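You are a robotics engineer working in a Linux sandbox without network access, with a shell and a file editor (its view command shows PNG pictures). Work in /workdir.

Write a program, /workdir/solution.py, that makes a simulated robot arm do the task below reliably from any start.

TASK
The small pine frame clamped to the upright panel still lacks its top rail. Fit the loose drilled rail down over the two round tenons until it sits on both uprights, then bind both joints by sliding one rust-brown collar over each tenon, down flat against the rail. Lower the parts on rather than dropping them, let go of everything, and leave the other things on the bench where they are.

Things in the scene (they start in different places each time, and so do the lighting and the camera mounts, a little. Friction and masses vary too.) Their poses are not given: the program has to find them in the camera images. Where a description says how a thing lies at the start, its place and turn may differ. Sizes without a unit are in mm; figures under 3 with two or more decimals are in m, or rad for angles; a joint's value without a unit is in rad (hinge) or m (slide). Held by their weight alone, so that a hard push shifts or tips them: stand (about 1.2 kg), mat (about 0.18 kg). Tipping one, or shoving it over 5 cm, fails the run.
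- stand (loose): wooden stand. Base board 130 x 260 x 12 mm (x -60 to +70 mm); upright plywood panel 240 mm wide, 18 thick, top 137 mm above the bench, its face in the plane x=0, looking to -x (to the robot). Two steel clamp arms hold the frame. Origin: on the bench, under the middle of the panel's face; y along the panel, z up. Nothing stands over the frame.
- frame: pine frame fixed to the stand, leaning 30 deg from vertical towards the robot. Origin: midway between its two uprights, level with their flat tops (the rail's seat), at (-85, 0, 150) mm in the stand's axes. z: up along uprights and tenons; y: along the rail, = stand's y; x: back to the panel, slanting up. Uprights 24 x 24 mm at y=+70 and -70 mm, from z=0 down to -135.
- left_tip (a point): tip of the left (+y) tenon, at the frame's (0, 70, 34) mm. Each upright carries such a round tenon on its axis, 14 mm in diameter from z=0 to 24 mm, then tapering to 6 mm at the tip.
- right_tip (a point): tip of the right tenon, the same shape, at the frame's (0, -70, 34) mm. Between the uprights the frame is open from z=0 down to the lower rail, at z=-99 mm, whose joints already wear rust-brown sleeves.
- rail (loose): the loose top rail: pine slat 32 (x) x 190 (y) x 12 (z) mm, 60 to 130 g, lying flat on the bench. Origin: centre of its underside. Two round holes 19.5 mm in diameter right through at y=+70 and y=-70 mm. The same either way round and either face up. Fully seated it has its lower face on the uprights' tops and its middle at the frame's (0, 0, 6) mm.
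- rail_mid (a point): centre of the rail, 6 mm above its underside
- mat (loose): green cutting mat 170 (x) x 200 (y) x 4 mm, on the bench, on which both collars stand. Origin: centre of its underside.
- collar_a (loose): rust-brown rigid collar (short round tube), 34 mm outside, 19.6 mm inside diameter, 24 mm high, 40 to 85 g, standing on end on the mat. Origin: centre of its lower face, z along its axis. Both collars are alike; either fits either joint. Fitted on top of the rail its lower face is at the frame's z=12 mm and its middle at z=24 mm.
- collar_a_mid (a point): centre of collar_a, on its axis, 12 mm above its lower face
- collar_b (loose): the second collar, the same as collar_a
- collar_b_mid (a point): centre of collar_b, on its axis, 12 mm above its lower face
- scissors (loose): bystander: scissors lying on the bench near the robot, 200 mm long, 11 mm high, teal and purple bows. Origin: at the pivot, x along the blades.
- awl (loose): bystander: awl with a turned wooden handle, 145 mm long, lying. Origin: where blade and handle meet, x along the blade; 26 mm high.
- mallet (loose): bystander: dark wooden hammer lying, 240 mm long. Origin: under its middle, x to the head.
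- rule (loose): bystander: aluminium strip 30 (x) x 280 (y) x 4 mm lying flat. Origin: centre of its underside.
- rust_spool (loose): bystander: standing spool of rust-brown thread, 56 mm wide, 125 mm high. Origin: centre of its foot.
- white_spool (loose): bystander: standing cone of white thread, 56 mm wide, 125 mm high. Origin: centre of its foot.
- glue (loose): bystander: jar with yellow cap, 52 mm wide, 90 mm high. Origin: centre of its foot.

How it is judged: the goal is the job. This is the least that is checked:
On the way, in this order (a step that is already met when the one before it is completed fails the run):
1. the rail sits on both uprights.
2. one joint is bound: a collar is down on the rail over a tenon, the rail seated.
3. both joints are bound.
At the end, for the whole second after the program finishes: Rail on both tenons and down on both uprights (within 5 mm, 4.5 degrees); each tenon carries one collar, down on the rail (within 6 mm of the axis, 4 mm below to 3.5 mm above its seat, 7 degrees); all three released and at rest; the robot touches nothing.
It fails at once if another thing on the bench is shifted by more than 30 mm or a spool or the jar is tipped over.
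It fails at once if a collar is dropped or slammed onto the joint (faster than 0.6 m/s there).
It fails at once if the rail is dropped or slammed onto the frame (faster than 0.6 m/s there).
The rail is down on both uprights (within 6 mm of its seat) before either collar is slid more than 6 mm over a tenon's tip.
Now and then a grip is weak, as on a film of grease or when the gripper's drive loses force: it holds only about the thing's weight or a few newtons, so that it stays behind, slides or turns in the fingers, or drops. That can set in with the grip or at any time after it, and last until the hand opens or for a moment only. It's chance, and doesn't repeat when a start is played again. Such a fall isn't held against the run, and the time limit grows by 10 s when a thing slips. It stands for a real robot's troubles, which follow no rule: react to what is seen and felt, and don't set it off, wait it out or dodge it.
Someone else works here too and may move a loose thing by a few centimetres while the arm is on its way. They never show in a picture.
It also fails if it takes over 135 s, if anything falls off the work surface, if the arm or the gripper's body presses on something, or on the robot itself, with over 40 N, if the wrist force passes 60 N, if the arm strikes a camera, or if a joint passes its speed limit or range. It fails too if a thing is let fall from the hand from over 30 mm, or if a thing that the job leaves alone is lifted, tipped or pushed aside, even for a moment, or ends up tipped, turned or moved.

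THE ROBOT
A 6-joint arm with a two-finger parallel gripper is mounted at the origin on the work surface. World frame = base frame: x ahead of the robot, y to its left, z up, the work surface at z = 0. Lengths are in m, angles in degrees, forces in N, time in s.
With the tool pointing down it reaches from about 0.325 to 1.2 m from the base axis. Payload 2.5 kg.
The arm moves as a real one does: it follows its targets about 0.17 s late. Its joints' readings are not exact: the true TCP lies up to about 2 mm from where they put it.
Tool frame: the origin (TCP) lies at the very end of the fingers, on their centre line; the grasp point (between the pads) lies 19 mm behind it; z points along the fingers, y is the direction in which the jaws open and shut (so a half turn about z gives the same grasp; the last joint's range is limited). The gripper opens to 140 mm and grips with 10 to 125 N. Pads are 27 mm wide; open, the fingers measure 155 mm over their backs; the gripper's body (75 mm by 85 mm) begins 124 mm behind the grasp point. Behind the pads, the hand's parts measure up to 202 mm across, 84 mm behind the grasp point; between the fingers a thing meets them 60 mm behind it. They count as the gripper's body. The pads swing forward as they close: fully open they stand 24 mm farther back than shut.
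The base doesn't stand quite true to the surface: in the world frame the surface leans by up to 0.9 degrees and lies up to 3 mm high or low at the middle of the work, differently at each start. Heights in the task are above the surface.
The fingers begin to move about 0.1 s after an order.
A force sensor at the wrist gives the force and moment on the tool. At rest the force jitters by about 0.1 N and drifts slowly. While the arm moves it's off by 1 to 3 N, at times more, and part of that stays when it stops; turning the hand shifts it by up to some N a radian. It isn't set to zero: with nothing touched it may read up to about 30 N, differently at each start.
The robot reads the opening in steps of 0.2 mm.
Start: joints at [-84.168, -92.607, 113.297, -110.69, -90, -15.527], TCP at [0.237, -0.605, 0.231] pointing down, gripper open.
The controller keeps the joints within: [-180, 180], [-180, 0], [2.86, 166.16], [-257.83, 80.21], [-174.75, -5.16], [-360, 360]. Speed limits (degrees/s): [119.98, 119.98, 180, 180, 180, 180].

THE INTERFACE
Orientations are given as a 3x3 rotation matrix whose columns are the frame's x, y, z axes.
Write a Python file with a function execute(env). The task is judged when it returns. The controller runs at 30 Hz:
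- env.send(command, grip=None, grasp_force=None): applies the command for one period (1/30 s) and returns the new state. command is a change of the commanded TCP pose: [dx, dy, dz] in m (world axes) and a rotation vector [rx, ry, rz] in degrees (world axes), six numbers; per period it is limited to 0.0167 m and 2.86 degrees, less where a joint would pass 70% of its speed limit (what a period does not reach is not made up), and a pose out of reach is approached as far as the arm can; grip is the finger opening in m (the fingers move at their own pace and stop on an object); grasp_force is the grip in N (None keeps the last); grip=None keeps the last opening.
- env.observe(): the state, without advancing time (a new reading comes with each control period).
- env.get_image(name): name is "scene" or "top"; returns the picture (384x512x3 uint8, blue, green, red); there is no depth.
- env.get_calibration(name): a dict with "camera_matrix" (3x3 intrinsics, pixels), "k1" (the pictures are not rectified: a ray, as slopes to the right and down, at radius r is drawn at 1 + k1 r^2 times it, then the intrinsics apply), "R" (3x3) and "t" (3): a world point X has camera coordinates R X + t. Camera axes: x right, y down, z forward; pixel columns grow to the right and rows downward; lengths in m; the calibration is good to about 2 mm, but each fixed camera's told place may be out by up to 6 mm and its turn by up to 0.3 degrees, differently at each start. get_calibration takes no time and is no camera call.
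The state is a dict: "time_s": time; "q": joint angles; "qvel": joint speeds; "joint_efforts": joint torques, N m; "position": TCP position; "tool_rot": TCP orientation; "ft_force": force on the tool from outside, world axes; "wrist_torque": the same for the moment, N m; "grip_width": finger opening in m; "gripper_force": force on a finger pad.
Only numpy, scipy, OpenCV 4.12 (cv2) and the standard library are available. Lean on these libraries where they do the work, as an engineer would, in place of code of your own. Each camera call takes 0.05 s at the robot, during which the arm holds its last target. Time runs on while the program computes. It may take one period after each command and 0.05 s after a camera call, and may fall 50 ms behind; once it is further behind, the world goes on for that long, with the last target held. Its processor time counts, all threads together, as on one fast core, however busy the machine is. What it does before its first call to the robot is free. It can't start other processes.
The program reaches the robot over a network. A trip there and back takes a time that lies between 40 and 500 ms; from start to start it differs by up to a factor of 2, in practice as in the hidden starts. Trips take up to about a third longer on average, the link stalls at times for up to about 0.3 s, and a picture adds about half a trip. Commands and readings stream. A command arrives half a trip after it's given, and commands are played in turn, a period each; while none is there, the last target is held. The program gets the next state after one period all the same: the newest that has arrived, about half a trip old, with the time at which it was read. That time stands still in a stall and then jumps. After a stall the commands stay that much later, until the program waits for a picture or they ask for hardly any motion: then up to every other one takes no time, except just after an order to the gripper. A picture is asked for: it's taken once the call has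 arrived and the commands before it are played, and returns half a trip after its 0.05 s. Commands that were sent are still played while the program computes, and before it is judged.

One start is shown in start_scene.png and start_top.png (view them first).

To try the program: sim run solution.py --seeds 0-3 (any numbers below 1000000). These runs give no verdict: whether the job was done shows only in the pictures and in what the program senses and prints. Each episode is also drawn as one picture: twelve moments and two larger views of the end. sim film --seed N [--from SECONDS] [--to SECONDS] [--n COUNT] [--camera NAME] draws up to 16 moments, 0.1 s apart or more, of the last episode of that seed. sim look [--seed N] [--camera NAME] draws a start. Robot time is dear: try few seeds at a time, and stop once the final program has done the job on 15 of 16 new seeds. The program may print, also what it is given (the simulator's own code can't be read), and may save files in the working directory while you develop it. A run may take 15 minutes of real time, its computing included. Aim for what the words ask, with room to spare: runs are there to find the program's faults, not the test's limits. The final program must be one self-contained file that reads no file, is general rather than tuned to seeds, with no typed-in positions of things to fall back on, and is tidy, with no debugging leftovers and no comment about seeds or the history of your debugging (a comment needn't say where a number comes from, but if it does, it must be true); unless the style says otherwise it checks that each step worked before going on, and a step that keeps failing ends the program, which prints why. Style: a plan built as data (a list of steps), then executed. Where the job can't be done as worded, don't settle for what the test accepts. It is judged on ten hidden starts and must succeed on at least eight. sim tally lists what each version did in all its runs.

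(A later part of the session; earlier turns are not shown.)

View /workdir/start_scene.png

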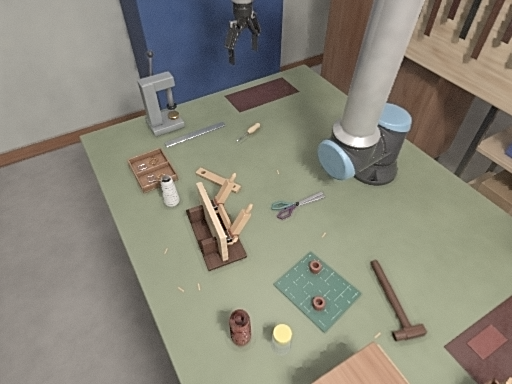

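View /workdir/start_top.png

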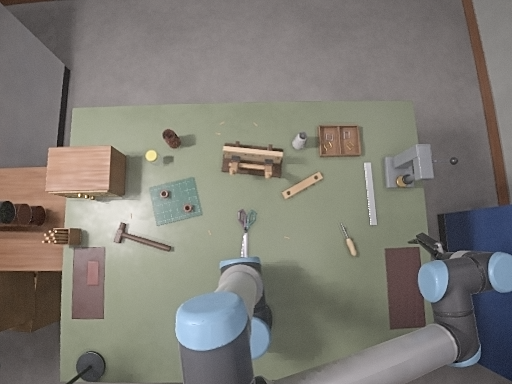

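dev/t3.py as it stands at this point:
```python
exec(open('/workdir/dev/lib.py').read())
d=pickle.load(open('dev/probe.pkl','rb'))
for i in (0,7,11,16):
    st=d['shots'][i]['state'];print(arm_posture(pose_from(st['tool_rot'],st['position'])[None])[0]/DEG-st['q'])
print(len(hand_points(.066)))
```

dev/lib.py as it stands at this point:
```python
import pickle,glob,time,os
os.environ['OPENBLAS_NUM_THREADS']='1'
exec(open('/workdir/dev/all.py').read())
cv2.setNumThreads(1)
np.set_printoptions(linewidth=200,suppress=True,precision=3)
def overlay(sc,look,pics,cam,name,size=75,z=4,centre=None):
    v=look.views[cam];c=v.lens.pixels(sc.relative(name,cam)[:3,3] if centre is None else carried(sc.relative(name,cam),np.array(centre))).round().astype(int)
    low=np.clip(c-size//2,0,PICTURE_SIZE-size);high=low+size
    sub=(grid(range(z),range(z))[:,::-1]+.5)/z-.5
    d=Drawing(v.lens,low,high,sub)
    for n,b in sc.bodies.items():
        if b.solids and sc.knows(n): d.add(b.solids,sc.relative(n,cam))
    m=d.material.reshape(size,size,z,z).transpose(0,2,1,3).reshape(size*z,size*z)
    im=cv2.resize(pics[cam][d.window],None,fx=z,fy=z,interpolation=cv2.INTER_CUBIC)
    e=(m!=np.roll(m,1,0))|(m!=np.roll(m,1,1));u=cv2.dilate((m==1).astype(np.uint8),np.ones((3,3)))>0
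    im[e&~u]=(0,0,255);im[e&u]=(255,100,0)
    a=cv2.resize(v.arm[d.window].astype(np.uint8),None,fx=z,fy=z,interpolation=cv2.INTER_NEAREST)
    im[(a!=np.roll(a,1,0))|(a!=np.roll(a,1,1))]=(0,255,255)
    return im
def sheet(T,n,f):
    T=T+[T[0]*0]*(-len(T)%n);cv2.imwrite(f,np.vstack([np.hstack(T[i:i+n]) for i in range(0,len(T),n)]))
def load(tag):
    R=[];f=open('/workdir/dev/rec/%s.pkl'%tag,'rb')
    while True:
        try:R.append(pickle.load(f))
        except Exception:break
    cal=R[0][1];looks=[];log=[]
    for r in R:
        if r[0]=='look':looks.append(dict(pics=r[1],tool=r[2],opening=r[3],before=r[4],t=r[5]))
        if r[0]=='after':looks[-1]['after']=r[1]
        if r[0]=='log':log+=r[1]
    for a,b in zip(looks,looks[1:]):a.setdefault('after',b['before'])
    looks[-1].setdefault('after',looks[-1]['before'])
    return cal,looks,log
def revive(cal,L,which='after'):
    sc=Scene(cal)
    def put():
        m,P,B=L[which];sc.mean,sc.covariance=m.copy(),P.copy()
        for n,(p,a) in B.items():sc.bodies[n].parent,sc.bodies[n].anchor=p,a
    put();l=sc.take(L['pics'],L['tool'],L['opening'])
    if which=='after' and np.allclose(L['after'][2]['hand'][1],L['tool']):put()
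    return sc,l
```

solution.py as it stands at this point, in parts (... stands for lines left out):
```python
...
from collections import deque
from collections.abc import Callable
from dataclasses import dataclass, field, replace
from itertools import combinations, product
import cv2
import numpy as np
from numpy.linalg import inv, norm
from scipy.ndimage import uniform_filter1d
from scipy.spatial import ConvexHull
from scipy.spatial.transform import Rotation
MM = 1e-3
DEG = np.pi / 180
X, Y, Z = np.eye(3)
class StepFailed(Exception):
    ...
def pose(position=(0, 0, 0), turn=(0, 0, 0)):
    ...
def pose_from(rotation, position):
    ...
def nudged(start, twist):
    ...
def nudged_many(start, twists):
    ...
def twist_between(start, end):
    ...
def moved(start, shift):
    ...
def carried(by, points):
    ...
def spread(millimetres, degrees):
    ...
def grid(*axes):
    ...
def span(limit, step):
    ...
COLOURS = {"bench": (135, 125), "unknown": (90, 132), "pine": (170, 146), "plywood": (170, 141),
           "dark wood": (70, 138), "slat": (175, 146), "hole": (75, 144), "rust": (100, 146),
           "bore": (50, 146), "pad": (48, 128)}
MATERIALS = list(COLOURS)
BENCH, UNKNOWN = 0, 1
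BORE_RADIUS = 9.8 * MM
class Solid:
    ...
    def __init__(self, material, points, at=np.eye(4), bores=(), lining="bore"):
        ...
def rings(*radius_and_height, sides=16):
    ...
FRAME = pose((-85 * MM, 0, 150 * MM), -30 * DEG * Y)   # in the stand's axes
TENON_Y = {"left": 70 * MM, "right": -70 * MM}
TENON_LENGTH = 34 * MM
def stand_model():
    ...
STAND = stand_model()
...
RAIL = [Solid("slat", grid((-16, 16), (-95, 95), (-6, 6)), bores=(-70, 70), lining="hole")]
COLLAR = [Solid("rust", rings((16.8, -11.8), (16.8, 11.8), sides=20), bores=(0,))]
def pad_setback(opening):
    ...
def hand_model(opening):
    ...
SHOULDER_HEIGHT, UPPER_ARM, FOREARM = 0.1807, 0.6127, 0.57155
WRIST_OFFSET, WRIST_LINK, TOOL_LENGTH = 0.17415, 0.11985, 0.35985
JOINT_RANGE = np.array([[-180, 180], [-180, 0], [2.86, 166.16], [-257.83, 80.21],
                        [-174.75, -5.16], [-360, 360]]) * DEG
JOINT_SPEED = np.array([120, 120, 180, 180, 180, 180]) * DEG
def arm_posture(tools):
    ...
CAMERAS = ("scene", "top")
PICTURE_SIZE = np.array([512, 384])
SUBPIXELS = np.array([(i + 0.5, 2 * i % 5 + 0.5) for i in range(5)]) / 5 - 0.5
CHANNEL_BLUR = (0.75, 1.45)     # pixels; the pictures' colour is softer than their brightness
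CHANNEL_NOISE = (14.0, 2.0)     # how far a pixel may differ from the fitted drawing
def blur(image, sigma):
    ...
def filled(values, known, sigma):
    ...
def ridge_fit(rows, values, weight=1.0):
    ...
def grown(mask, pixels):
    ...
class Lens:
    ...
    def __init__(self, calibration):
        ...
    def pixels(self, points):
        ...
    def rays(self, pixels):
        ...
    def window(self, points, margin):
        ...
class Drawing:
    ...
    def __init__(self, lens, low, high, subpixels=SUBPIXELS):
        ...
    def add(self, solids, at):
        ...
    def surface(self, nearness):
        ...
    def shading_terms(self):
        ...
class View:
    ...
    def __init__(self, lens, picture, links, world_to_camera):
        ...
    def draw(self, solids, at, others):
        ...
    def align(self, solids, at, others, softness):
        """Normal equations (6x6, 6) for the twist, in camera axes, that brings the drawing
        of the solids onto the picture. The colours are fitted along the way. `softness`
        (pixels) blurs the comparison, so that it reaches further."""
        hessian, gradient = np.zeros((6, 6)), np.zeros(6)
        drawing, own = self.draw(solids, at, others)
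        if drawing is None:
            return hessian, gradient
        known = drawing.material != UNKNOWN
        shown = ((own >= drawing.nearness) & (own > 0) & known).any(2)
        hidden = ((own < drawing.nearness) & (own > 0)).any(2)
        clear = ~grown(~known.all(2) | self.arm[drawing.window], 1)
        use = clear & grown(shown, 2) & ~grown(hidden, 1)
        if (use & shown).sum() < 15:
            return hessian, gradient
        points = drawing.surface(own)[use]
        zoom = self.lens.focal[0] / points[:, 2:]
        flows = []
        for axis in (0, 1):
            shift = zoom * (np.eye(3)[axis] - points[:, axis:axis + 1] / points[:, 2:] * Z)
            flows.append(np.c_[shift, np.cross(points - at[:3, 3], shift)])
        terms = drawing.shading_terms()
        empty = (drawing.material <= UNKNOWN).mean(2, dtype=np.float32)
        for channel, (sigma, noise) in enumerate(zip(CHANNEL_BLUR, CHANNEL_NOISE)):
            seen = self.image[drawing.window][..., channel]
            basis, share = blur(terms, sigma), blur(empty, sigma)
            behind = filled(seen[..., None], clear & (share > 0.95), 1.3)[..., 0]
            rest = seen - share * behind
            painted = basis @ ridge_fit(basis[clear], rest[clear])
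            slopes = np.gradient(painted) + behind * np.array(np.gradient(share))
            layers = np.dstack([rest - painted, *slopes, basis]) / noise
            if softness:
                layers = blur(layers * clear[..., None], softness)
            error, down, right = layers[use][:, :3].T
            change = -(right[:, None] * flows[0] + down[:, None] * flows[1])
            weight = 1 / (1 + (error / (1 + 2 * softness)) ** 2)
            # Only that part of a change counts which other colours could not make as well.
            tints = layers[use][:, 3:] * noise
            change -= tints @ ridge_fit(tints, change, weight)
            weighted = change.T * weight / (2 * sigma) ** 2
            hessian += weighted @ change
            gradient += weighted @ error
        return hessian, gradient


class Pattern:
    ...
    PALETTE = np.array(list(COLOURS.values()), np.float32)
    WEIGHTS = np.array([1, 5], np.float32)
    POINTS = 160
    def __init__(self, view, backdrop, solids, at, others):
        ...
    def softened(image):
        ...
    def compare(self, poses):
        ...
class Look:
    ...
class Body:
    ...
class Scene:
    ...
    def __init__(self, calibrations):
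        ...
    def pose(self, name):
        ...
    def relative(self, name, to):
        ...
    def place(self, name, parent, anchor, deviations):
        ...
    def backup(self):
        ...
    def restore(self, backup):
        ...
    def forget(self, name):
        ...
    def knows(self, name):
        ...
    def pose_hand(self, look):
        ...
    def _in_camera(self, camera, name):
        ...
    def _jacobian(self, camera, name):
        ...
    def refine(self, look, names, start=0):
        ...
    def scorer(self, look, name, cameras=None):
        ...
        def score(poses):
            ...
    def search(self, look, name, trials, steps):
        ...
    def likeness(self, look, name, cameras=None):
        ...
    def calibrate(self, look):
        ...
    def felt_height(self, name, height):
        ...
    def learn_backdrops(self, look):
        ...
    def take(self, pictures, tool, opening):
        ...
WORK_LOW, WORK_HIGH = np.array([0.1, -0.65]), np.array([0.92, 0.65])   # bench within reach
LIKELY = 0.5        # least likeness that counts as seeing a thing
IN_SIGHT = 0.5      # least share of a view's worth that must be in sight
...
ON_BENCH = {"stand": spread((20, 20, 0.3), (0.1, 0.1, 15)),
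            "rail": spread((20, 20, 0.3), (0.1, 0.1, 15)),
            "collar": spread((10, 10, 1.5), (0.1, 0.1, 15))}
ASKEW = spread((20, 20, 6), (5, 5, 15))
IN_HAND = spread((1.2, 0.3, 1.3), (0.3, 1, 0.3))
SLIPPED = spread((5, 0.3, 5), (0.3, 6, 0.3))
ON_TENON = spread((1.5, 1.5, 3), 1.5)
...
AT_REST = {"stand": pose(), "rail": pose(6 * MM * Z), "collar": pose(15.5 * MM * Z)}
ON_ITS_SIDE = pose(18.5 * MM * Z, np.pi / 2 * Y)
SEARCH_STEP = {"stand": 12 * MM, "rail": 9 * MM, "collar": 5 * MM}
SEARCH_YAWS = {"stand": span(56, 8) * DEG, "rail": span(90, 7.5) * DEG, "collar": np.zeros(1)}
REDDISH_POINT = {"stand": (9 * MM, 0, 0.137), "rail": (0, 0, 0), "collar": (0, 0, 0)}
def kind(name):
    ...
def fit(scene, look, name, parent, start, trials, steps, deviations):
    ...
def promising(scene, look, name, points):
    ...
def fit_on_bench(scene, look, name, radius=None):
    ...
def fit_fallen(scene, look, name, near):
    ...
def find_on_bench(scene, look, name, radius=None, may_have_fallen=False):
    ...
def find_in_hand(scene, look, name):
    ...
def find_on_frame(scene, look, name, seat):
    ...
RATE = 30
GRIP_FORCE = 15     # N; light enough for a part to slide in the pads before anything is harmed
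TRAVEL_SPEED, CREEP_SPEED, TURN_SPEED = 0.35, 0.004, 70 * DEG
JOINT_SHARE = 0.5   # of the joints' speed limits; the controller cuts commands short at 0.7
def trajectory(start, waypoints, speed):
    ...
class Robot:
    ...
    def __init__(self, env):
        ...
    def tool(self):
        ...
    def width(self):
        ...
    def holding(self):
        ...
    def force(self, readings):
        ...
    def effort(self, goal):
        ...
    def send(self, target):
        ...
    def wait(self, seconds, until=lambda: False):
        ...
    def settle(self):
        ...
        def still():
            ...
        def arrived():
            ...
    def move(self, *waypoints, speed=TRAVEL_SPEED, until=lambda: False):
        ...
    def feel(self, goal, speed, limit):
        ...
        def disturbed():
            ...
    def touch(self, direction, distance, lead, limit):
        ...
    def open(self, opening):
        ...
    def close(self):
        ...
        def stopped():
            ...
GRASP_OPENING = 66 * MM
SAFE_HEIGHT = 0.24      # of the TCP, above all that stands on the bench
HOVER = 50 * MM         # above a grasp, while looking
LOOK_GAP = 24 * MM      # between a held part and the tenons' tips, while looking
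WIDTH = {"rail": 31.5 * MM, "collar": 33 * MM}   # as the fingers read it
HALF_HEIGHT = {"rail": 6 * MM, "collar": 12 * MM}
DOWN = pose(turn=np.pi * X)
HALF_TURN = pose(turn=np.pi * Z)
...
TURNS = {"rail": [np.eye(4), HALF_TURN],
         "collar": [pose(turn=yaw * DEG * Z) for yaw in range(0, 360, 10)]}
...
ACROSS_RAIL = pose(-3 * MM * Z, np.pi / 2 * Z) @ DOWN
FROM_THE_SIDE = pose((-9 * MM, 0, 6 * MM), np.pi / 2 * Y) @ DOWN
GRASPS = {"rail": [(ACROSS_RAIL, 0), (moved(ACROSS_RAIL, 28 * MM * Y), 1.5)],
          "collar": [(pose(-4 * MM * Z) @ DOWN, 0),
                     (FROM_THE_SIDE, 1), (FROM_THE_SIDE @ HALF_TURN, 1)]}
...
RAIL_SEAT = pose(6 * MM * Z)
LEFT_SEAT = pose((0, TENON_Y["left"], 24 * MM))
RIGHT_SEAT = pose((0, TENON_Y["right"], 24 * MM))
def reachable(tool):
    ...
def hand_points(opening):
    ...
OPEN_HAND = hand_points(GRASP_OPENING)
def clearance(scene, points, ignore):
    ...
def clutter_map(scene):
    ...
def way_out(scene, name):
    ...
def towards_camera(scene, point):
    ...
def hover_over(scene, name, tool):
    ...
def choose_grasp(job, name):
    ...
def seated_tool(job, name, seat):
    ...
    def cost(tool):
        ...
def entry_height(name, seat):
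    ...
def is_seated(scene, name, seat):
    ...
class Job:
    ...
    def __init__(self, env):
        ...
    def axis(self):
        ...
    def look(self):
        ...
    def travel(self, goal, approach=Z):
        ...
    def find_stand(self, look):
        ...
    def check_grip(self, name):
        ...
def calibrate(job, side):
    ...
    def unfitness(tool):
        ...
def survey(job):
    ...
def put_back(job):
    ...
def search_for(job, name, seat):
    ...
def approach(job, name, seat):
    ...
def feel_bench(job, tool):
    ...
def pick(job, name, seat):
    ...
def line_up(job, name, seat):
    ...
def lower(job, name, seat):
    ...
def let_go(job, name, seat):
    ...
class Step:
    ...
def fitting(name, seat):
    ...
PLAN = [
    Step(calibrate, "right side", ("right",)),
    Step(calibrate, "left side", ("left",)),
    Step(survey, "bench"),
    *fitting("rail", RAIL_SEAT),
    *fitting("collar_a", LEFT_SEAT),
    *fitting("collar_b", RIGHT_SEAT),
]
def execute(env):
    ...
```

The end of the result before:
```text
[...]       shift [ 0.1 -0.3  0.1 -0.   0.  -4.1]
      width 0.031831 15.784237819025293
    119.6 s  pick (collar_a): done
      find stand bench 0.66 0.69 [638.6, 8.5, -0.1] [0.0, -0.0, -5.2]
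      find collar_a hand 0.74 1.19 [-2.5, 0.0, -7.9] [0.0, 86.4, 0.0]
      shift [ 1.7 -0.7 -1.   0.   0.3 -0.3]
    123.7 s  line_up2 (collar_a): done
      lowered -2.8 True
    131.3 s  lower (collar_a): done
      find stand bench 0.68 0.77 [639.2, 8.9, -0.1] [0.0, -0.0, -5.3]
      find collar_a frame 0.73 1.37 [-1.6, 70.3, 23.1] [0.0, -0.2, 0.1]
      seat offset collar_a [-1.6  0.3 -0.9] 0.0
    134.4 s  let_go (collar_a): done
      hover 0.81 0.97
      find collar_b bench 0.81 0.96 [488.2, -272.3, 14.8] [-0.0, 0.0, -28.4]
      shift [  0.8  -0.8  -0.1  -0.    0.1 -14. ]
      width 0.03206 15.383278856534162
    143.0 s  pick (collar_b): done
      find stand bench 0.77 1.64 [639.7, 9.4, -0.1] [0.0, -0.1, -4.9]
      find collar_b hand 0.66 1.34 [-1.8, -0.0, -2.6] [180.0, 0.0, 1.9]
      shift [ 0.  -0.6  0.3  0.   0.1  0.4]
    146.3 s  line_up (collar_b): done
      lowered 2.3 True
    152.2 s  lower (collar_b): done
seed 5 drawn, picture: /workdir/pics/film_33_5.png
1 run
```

```bash
cd /workdir; python3 - <<'E'
exec(open('/workdir/dev/lib.py').read())
T=[]
for tag,n,t0,t1 in (('0.4479','collar_b',99,131),('0.4878','collar_a',89,136)):
    cal,looks,log=load(tag)
    for L in looks:
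        if t0<L['t']<t1 and L['after'][2][n][1] is not None:
            sc,l=revive(cal,L);print(tag,L['t'],L['after'][2][n][0])
            for c in CAMERAS:
                u=l.views[c].lens.pixels(sc.relative(n,c)[:3,3]).round().astype(int)-14
                T+=[overlay(sc,l,L['pics'],c,n,28,8),cv2.resize(L['pics'][c][u[1]:u[1]+28,u[0]:u[0]+28],None,fx=8,fy=8,interpolation=cv2.INTER_CUBIC)]
sheet(T,8,'dev/a.png')
E
cp dev/rec/0.4479.pkl dev/rec/L1.pkl; cp dev/rec/0.4878.pkl dev/rec/L2.pkl
```

View /workdir/dev/a.png

View /workdir/pics/film_32_1.png

```text
0.4479 109.1083 bench
0.4479 114.8917 bench
0.4479 122.0667 hand
0.4479 129.4417 frame
0.4878 100.1417 bench
0.4878 105.825 bench
0.4878 111.925 bench
0.4878 115.0667 bench
0.4878 123.6833 hand
0.4878 134.4167 frame
```

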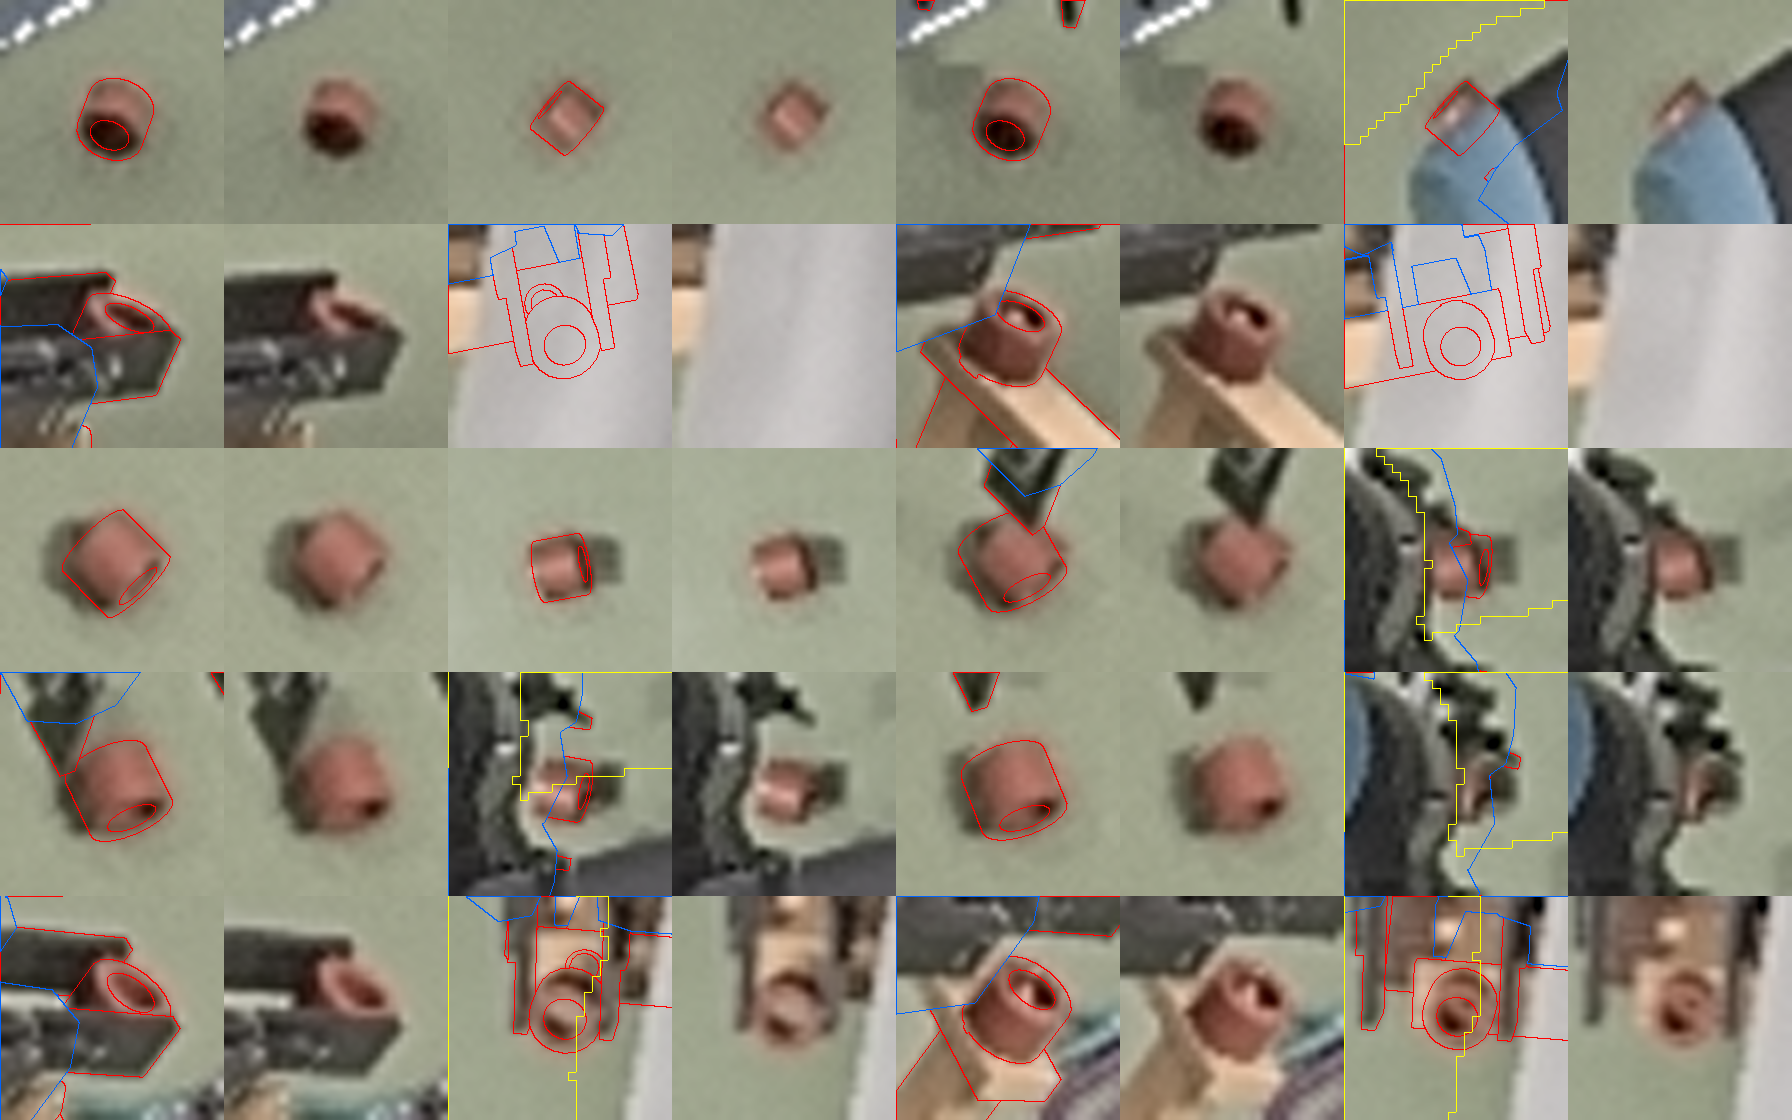

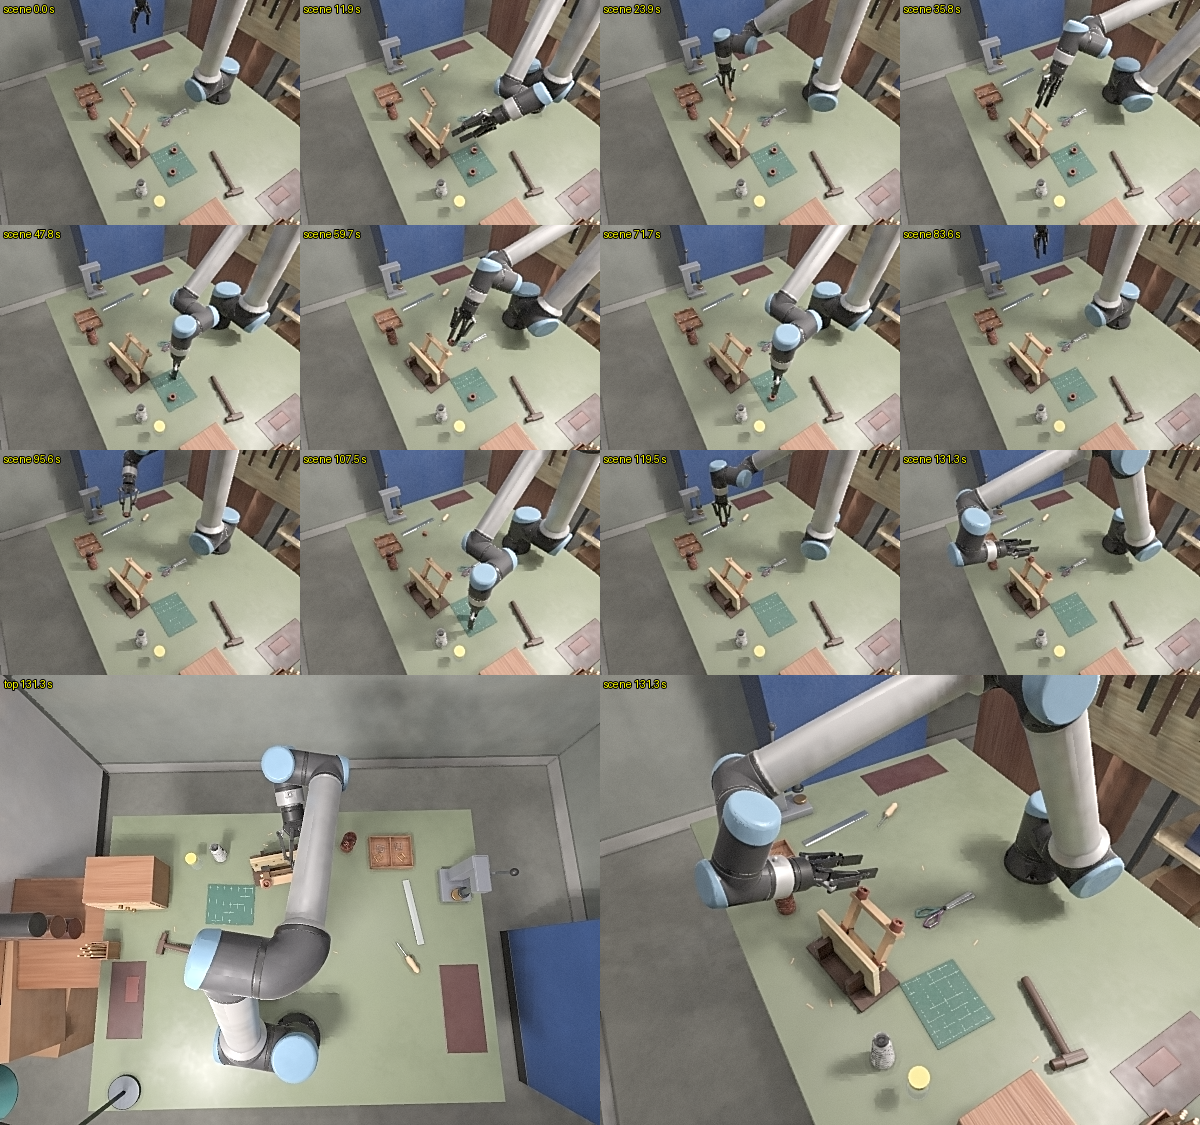

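```bash
cd /workdir; cat > dev/t9.py <<'E'
exec(open('/workdir/dev/lib.py').read())
src='\n'.join(l for l in open('/workdir/dev/all.py').read().split('\n') if '#DBG' not in l)
src=src.replace("            hessian += weighted @ change\n","            hessian += weighted @ change; COST.append((np.log1p(error**2).sum(),use.sum()))\n")
exec(src);COST=[]
cases=[]
def old(cal,L,which):
    sc=Scene(cal);m,P,B=L[which];names=list(B)
    for i,n in enumerate(names):
        sc.bodies[n].parent,sc.bodies[n].anchor=B[n];sc.mean[sc.slot[n]]=m[6*i:6*i+6]
        for j,k in enumerate(names): sc.covariance[sc.slot[n],sc.slot[k]]=P[6*i:6*i+6,6*j:6*j+6]
    return sc,sc.take(L['pics'],L['tool'],L['opening'])
for tag in ('L1','L2','0.4739','0.4743','0.4321','0.4568','0.4709','0.4550'):
    cal,looks,log=load(tag)
    s0=[L for L in looks if L['before'][2]['rail'][1] is not None][0]
    sc0,_=old(cal,s0,'before');l0=sc0.take(looks[0]['pics'],looks[0]['tool'],looks[0]['opening']);sc0.learn_backdrops(l0)
    cases+=[(tag,0,sc0,l0,n) for n in ('collar_a','collar_b')]
    for L in looks[3:]:
        for n in ('collar_a','collar_b'):
            p,a=L['after'][2][n];b=L['before'][2][n][1]
            if p=='bench' and a is not None and (b is None or not np.allclose(a,b)):
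                sc,l=old(cal,L,'after');sc.backdrops=sc0.backdrops;cases.append((tag,L['t'],sc,l,n))
def crit(sc,l,n):
    out=[]
    for w in ((1,5),(1,1.5),(1,0)):
        Pattern.WEIGHTS=np.array(w,np.float32);out.append(sc.likeness(l,n)[0])
    Pattern.WEIGHTS=np.array((1,5),np.float32);COST.clear()
    for c in CAMERAS:l.views[c].align(*sc._in_camera(c,n),0)
    C=np.array(COST);return np.r_[out,-C[::2,0].sum()/C[::2,1].sum()]
for tag,t,sc,l,n in cases:
    b=sc.backup();near=sc.relative(n,'bench');lying=abs(near[2,2])<.5
    sc.place(n,'bench',pose((*near[:2,3],.0155)),ON_BENCH['collar']);fit_on_bench(sc,l,n,.01);a=crit(sc,l,n);near=sc.relative(n,'bench');sc.restore(b)
    fit_fallen(sc,l,n,near);f=crit(sc,l,n);ax=sc.relative(n,'bench')[:2,2];sc.restore(b)
    print(tag,round(t),'LYING' if lying else 'stand',a,f-a,round(np.arctan2(ax[1],ax[0])/DEG%180))
E
python3 dev/t9.py
```

```text
L1 0 stand [ 0.79   0.518  0.387 -0.21 ] [ 0.021 -0.023 -0.084 -0.505] 39
L1 0 stand [ 0.832  0.577  0.437 -0.172] [-0.018 -0.094 -0.18  -0.587] 39
L1 39 stand [ 0.723  0.508  0.425 -0.256] [ 0.007 -0.04  -0.082 -0.532] 40
L1 50 stand [ 0.673  0.363  0.222 -0.208] [ 0.037  0.11   0.15  -0.29 ] 23
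L1 53 stand [ 0.729  0.511  0.424 -0.26 ] [ 0.01  -0.057 -0.118 -0.534] 43
L1 72 stand [ 0.756  0.518  0.411 -0.212] [-0.014 -0.104 -0.165 -0.562] 34
L1 83 stand [ 0.831  0.569  0.416 -0.188] [-0.016 -0.095 -0.184 -0.571] 37
L1 89 stand [ 0.779  0.593  0.513 -0.225] [-0.043 -0.216 -0.316 -0.517] 37
L1 109 LYING [ 0.747  0.538  0.48  -0.146] [0.081 0.179 0.195 0.085] 49
L1 115 LYING [ 0.697  0.498  0.451 -0.125] [0.103 0.24  0.271 0.075] 48
L2 0 stand [ 0.871  0.622  0.395 -0.189] [-0.012 -0.029 -0.09  -0.238] 16
L2 0 stand [ 0.858  0.601  0.319 -0.171] [-0.    -0.012 -0.064 -0.229] 54
L2 78 stand [ 0.825  0.584  0.377 -0.28 ] [ 0.003  0.076  0.138 -0.167] 30
L2 100 LYING [ 0.683  0.505  0.461 -0.257] [0.063 0.068 0.059 0.045] 100
L2 106 LYING [ 0.71   0.568  0.535 -0.261] [ 0.023  0.093  0.108 -0.068] 2
L2 112 LYING [ 0.646  0.523  0.494 -0.345] [ 0.091  0.138  0.149 -0.052] 11
L2 115 LYING [ 0.611  0.457  0.416 -0.36 ] [0.073 0.148 0.165 0.034] 5
L2 138 stand [ 0.813  0.538  0.278 -0.211] [-0.008  0.069  0.116 -0.185] 23
0.4739 0 stand [ 0.812  0.59   0.467 -0.2  ] [-0.011 -0.116 -0.204 -0.459] 46
0.4739 0 stand [ 0.806  0.664  0.579 -0.236] [-0.025 -0.136 -0.261 -0.39 ] 58
0.4739 44 stand [ 0.749  0.522  0.394 -0.226] [-0.015 -0.043 -0.113 -0.41 ] 161
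0.4739 64 stand [ 0.794  0.592  0.422 -0.159] [-0.015 -0.111 -0.262 -0.374] 7
0.4743 0 stand [ 0.835  0.619  0.5   -0.186] [-0.011 -0.06  -0.148 -0.531] 111
0.4743 0 stand [ 0.831  0.586  0.434 -0.157] [ 0.003 -0.047 -0.124 -0.295] 40
0.4743 42 stand [ 0.813  0.58   0.394 -0.136] [-0.002 -0.06  -0.189 -0.245] 34
0.4743 61 stand [ 0.766  0.546  0.334 -0.134] [-0.014  0.002 -0.055 -0.334] 157
0.4321 0 stand [ 0.807  0.557  0.454 -0.173] [-0.02  -0.127 -0.207 -0.431] 53
0.4321 0 stand [ 0.796  0.588  0.495 -0.135] [ 0.014 -0.026 -0.082 -0.439] 47
0.4321 36 stand [ 0.745  0.507  0.401 -0.191] [-0.059 -0.209 -0.292 -0.285] 35
0.4321 53 stand [ 0.631  0.489  0.452 -0.208] [ 0.026 -0.007 -0.022 -0.259] 49
0.4568 0 stand [ 0.853  0.638  0.516 -0.138] [ 0.013  0.012 -0.022 -0.259] 65
0.4568 0 stand [ 0.87   0.623  0.434 -0.121] [ 0.    -0.018 -0.094 -0.247] 69
0.4568 38 stand [ 0.81   0.577  0.431 -0.144] [ 0.023  0.109  0.167 -0.274] 56
0.4568 56 stand [ 0.806  0.529  0.319 -0.136] [ 0.008  0.025  0.023 -0.307] 62
0.4709 0 stand [ 0.853  0.596  0.404 -0.134] [-0.002 -0.102 -0.262 -0.35 ] 33
0.4709 0 stand [ 0.852  0.618  0.458 -0.162] [-0.011 -0.101 -0.235 -0.421] 38
0.4709 10 stand [ 0.812  0.57   0.379 -0.129] [-0.015 -0.091 -0.227 -0.211] 45
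0.4709 10 stand [ 0.84   0.593  0.426 -0.191] [-0.005 -0.092 -0.24  -0.352] 48
0.4709 46 stand [ 0.853  0.626  0.448 -0.105] [-0.025 -0.154 -0.362 -0.277] 35
0.4709 66 stand [ 0.811  0.593  0.404 -0.134] [-0.02  -0.152 -0.359 -0.357] 50
0.4550 0 stand [ 0.836  0.636  0.501 -0.132] [-0.017 -0.117 -0.26  -0.174] 70
0.4550 0 stand [ 0.844  0.692  0.603 -0.167] [ 0.008 -0.024 -0.107 -0.245] 71
0.4550 42 stand [ 0.654  0.396  0.308 -0.261] [ 0.059  0.151  0.181 -0.432] 64
0.4550 61 stand [ 0.728  0.568  0.524 -0.22 ] [ 0.032  0.06   0.068 -0.36 ] 67
```

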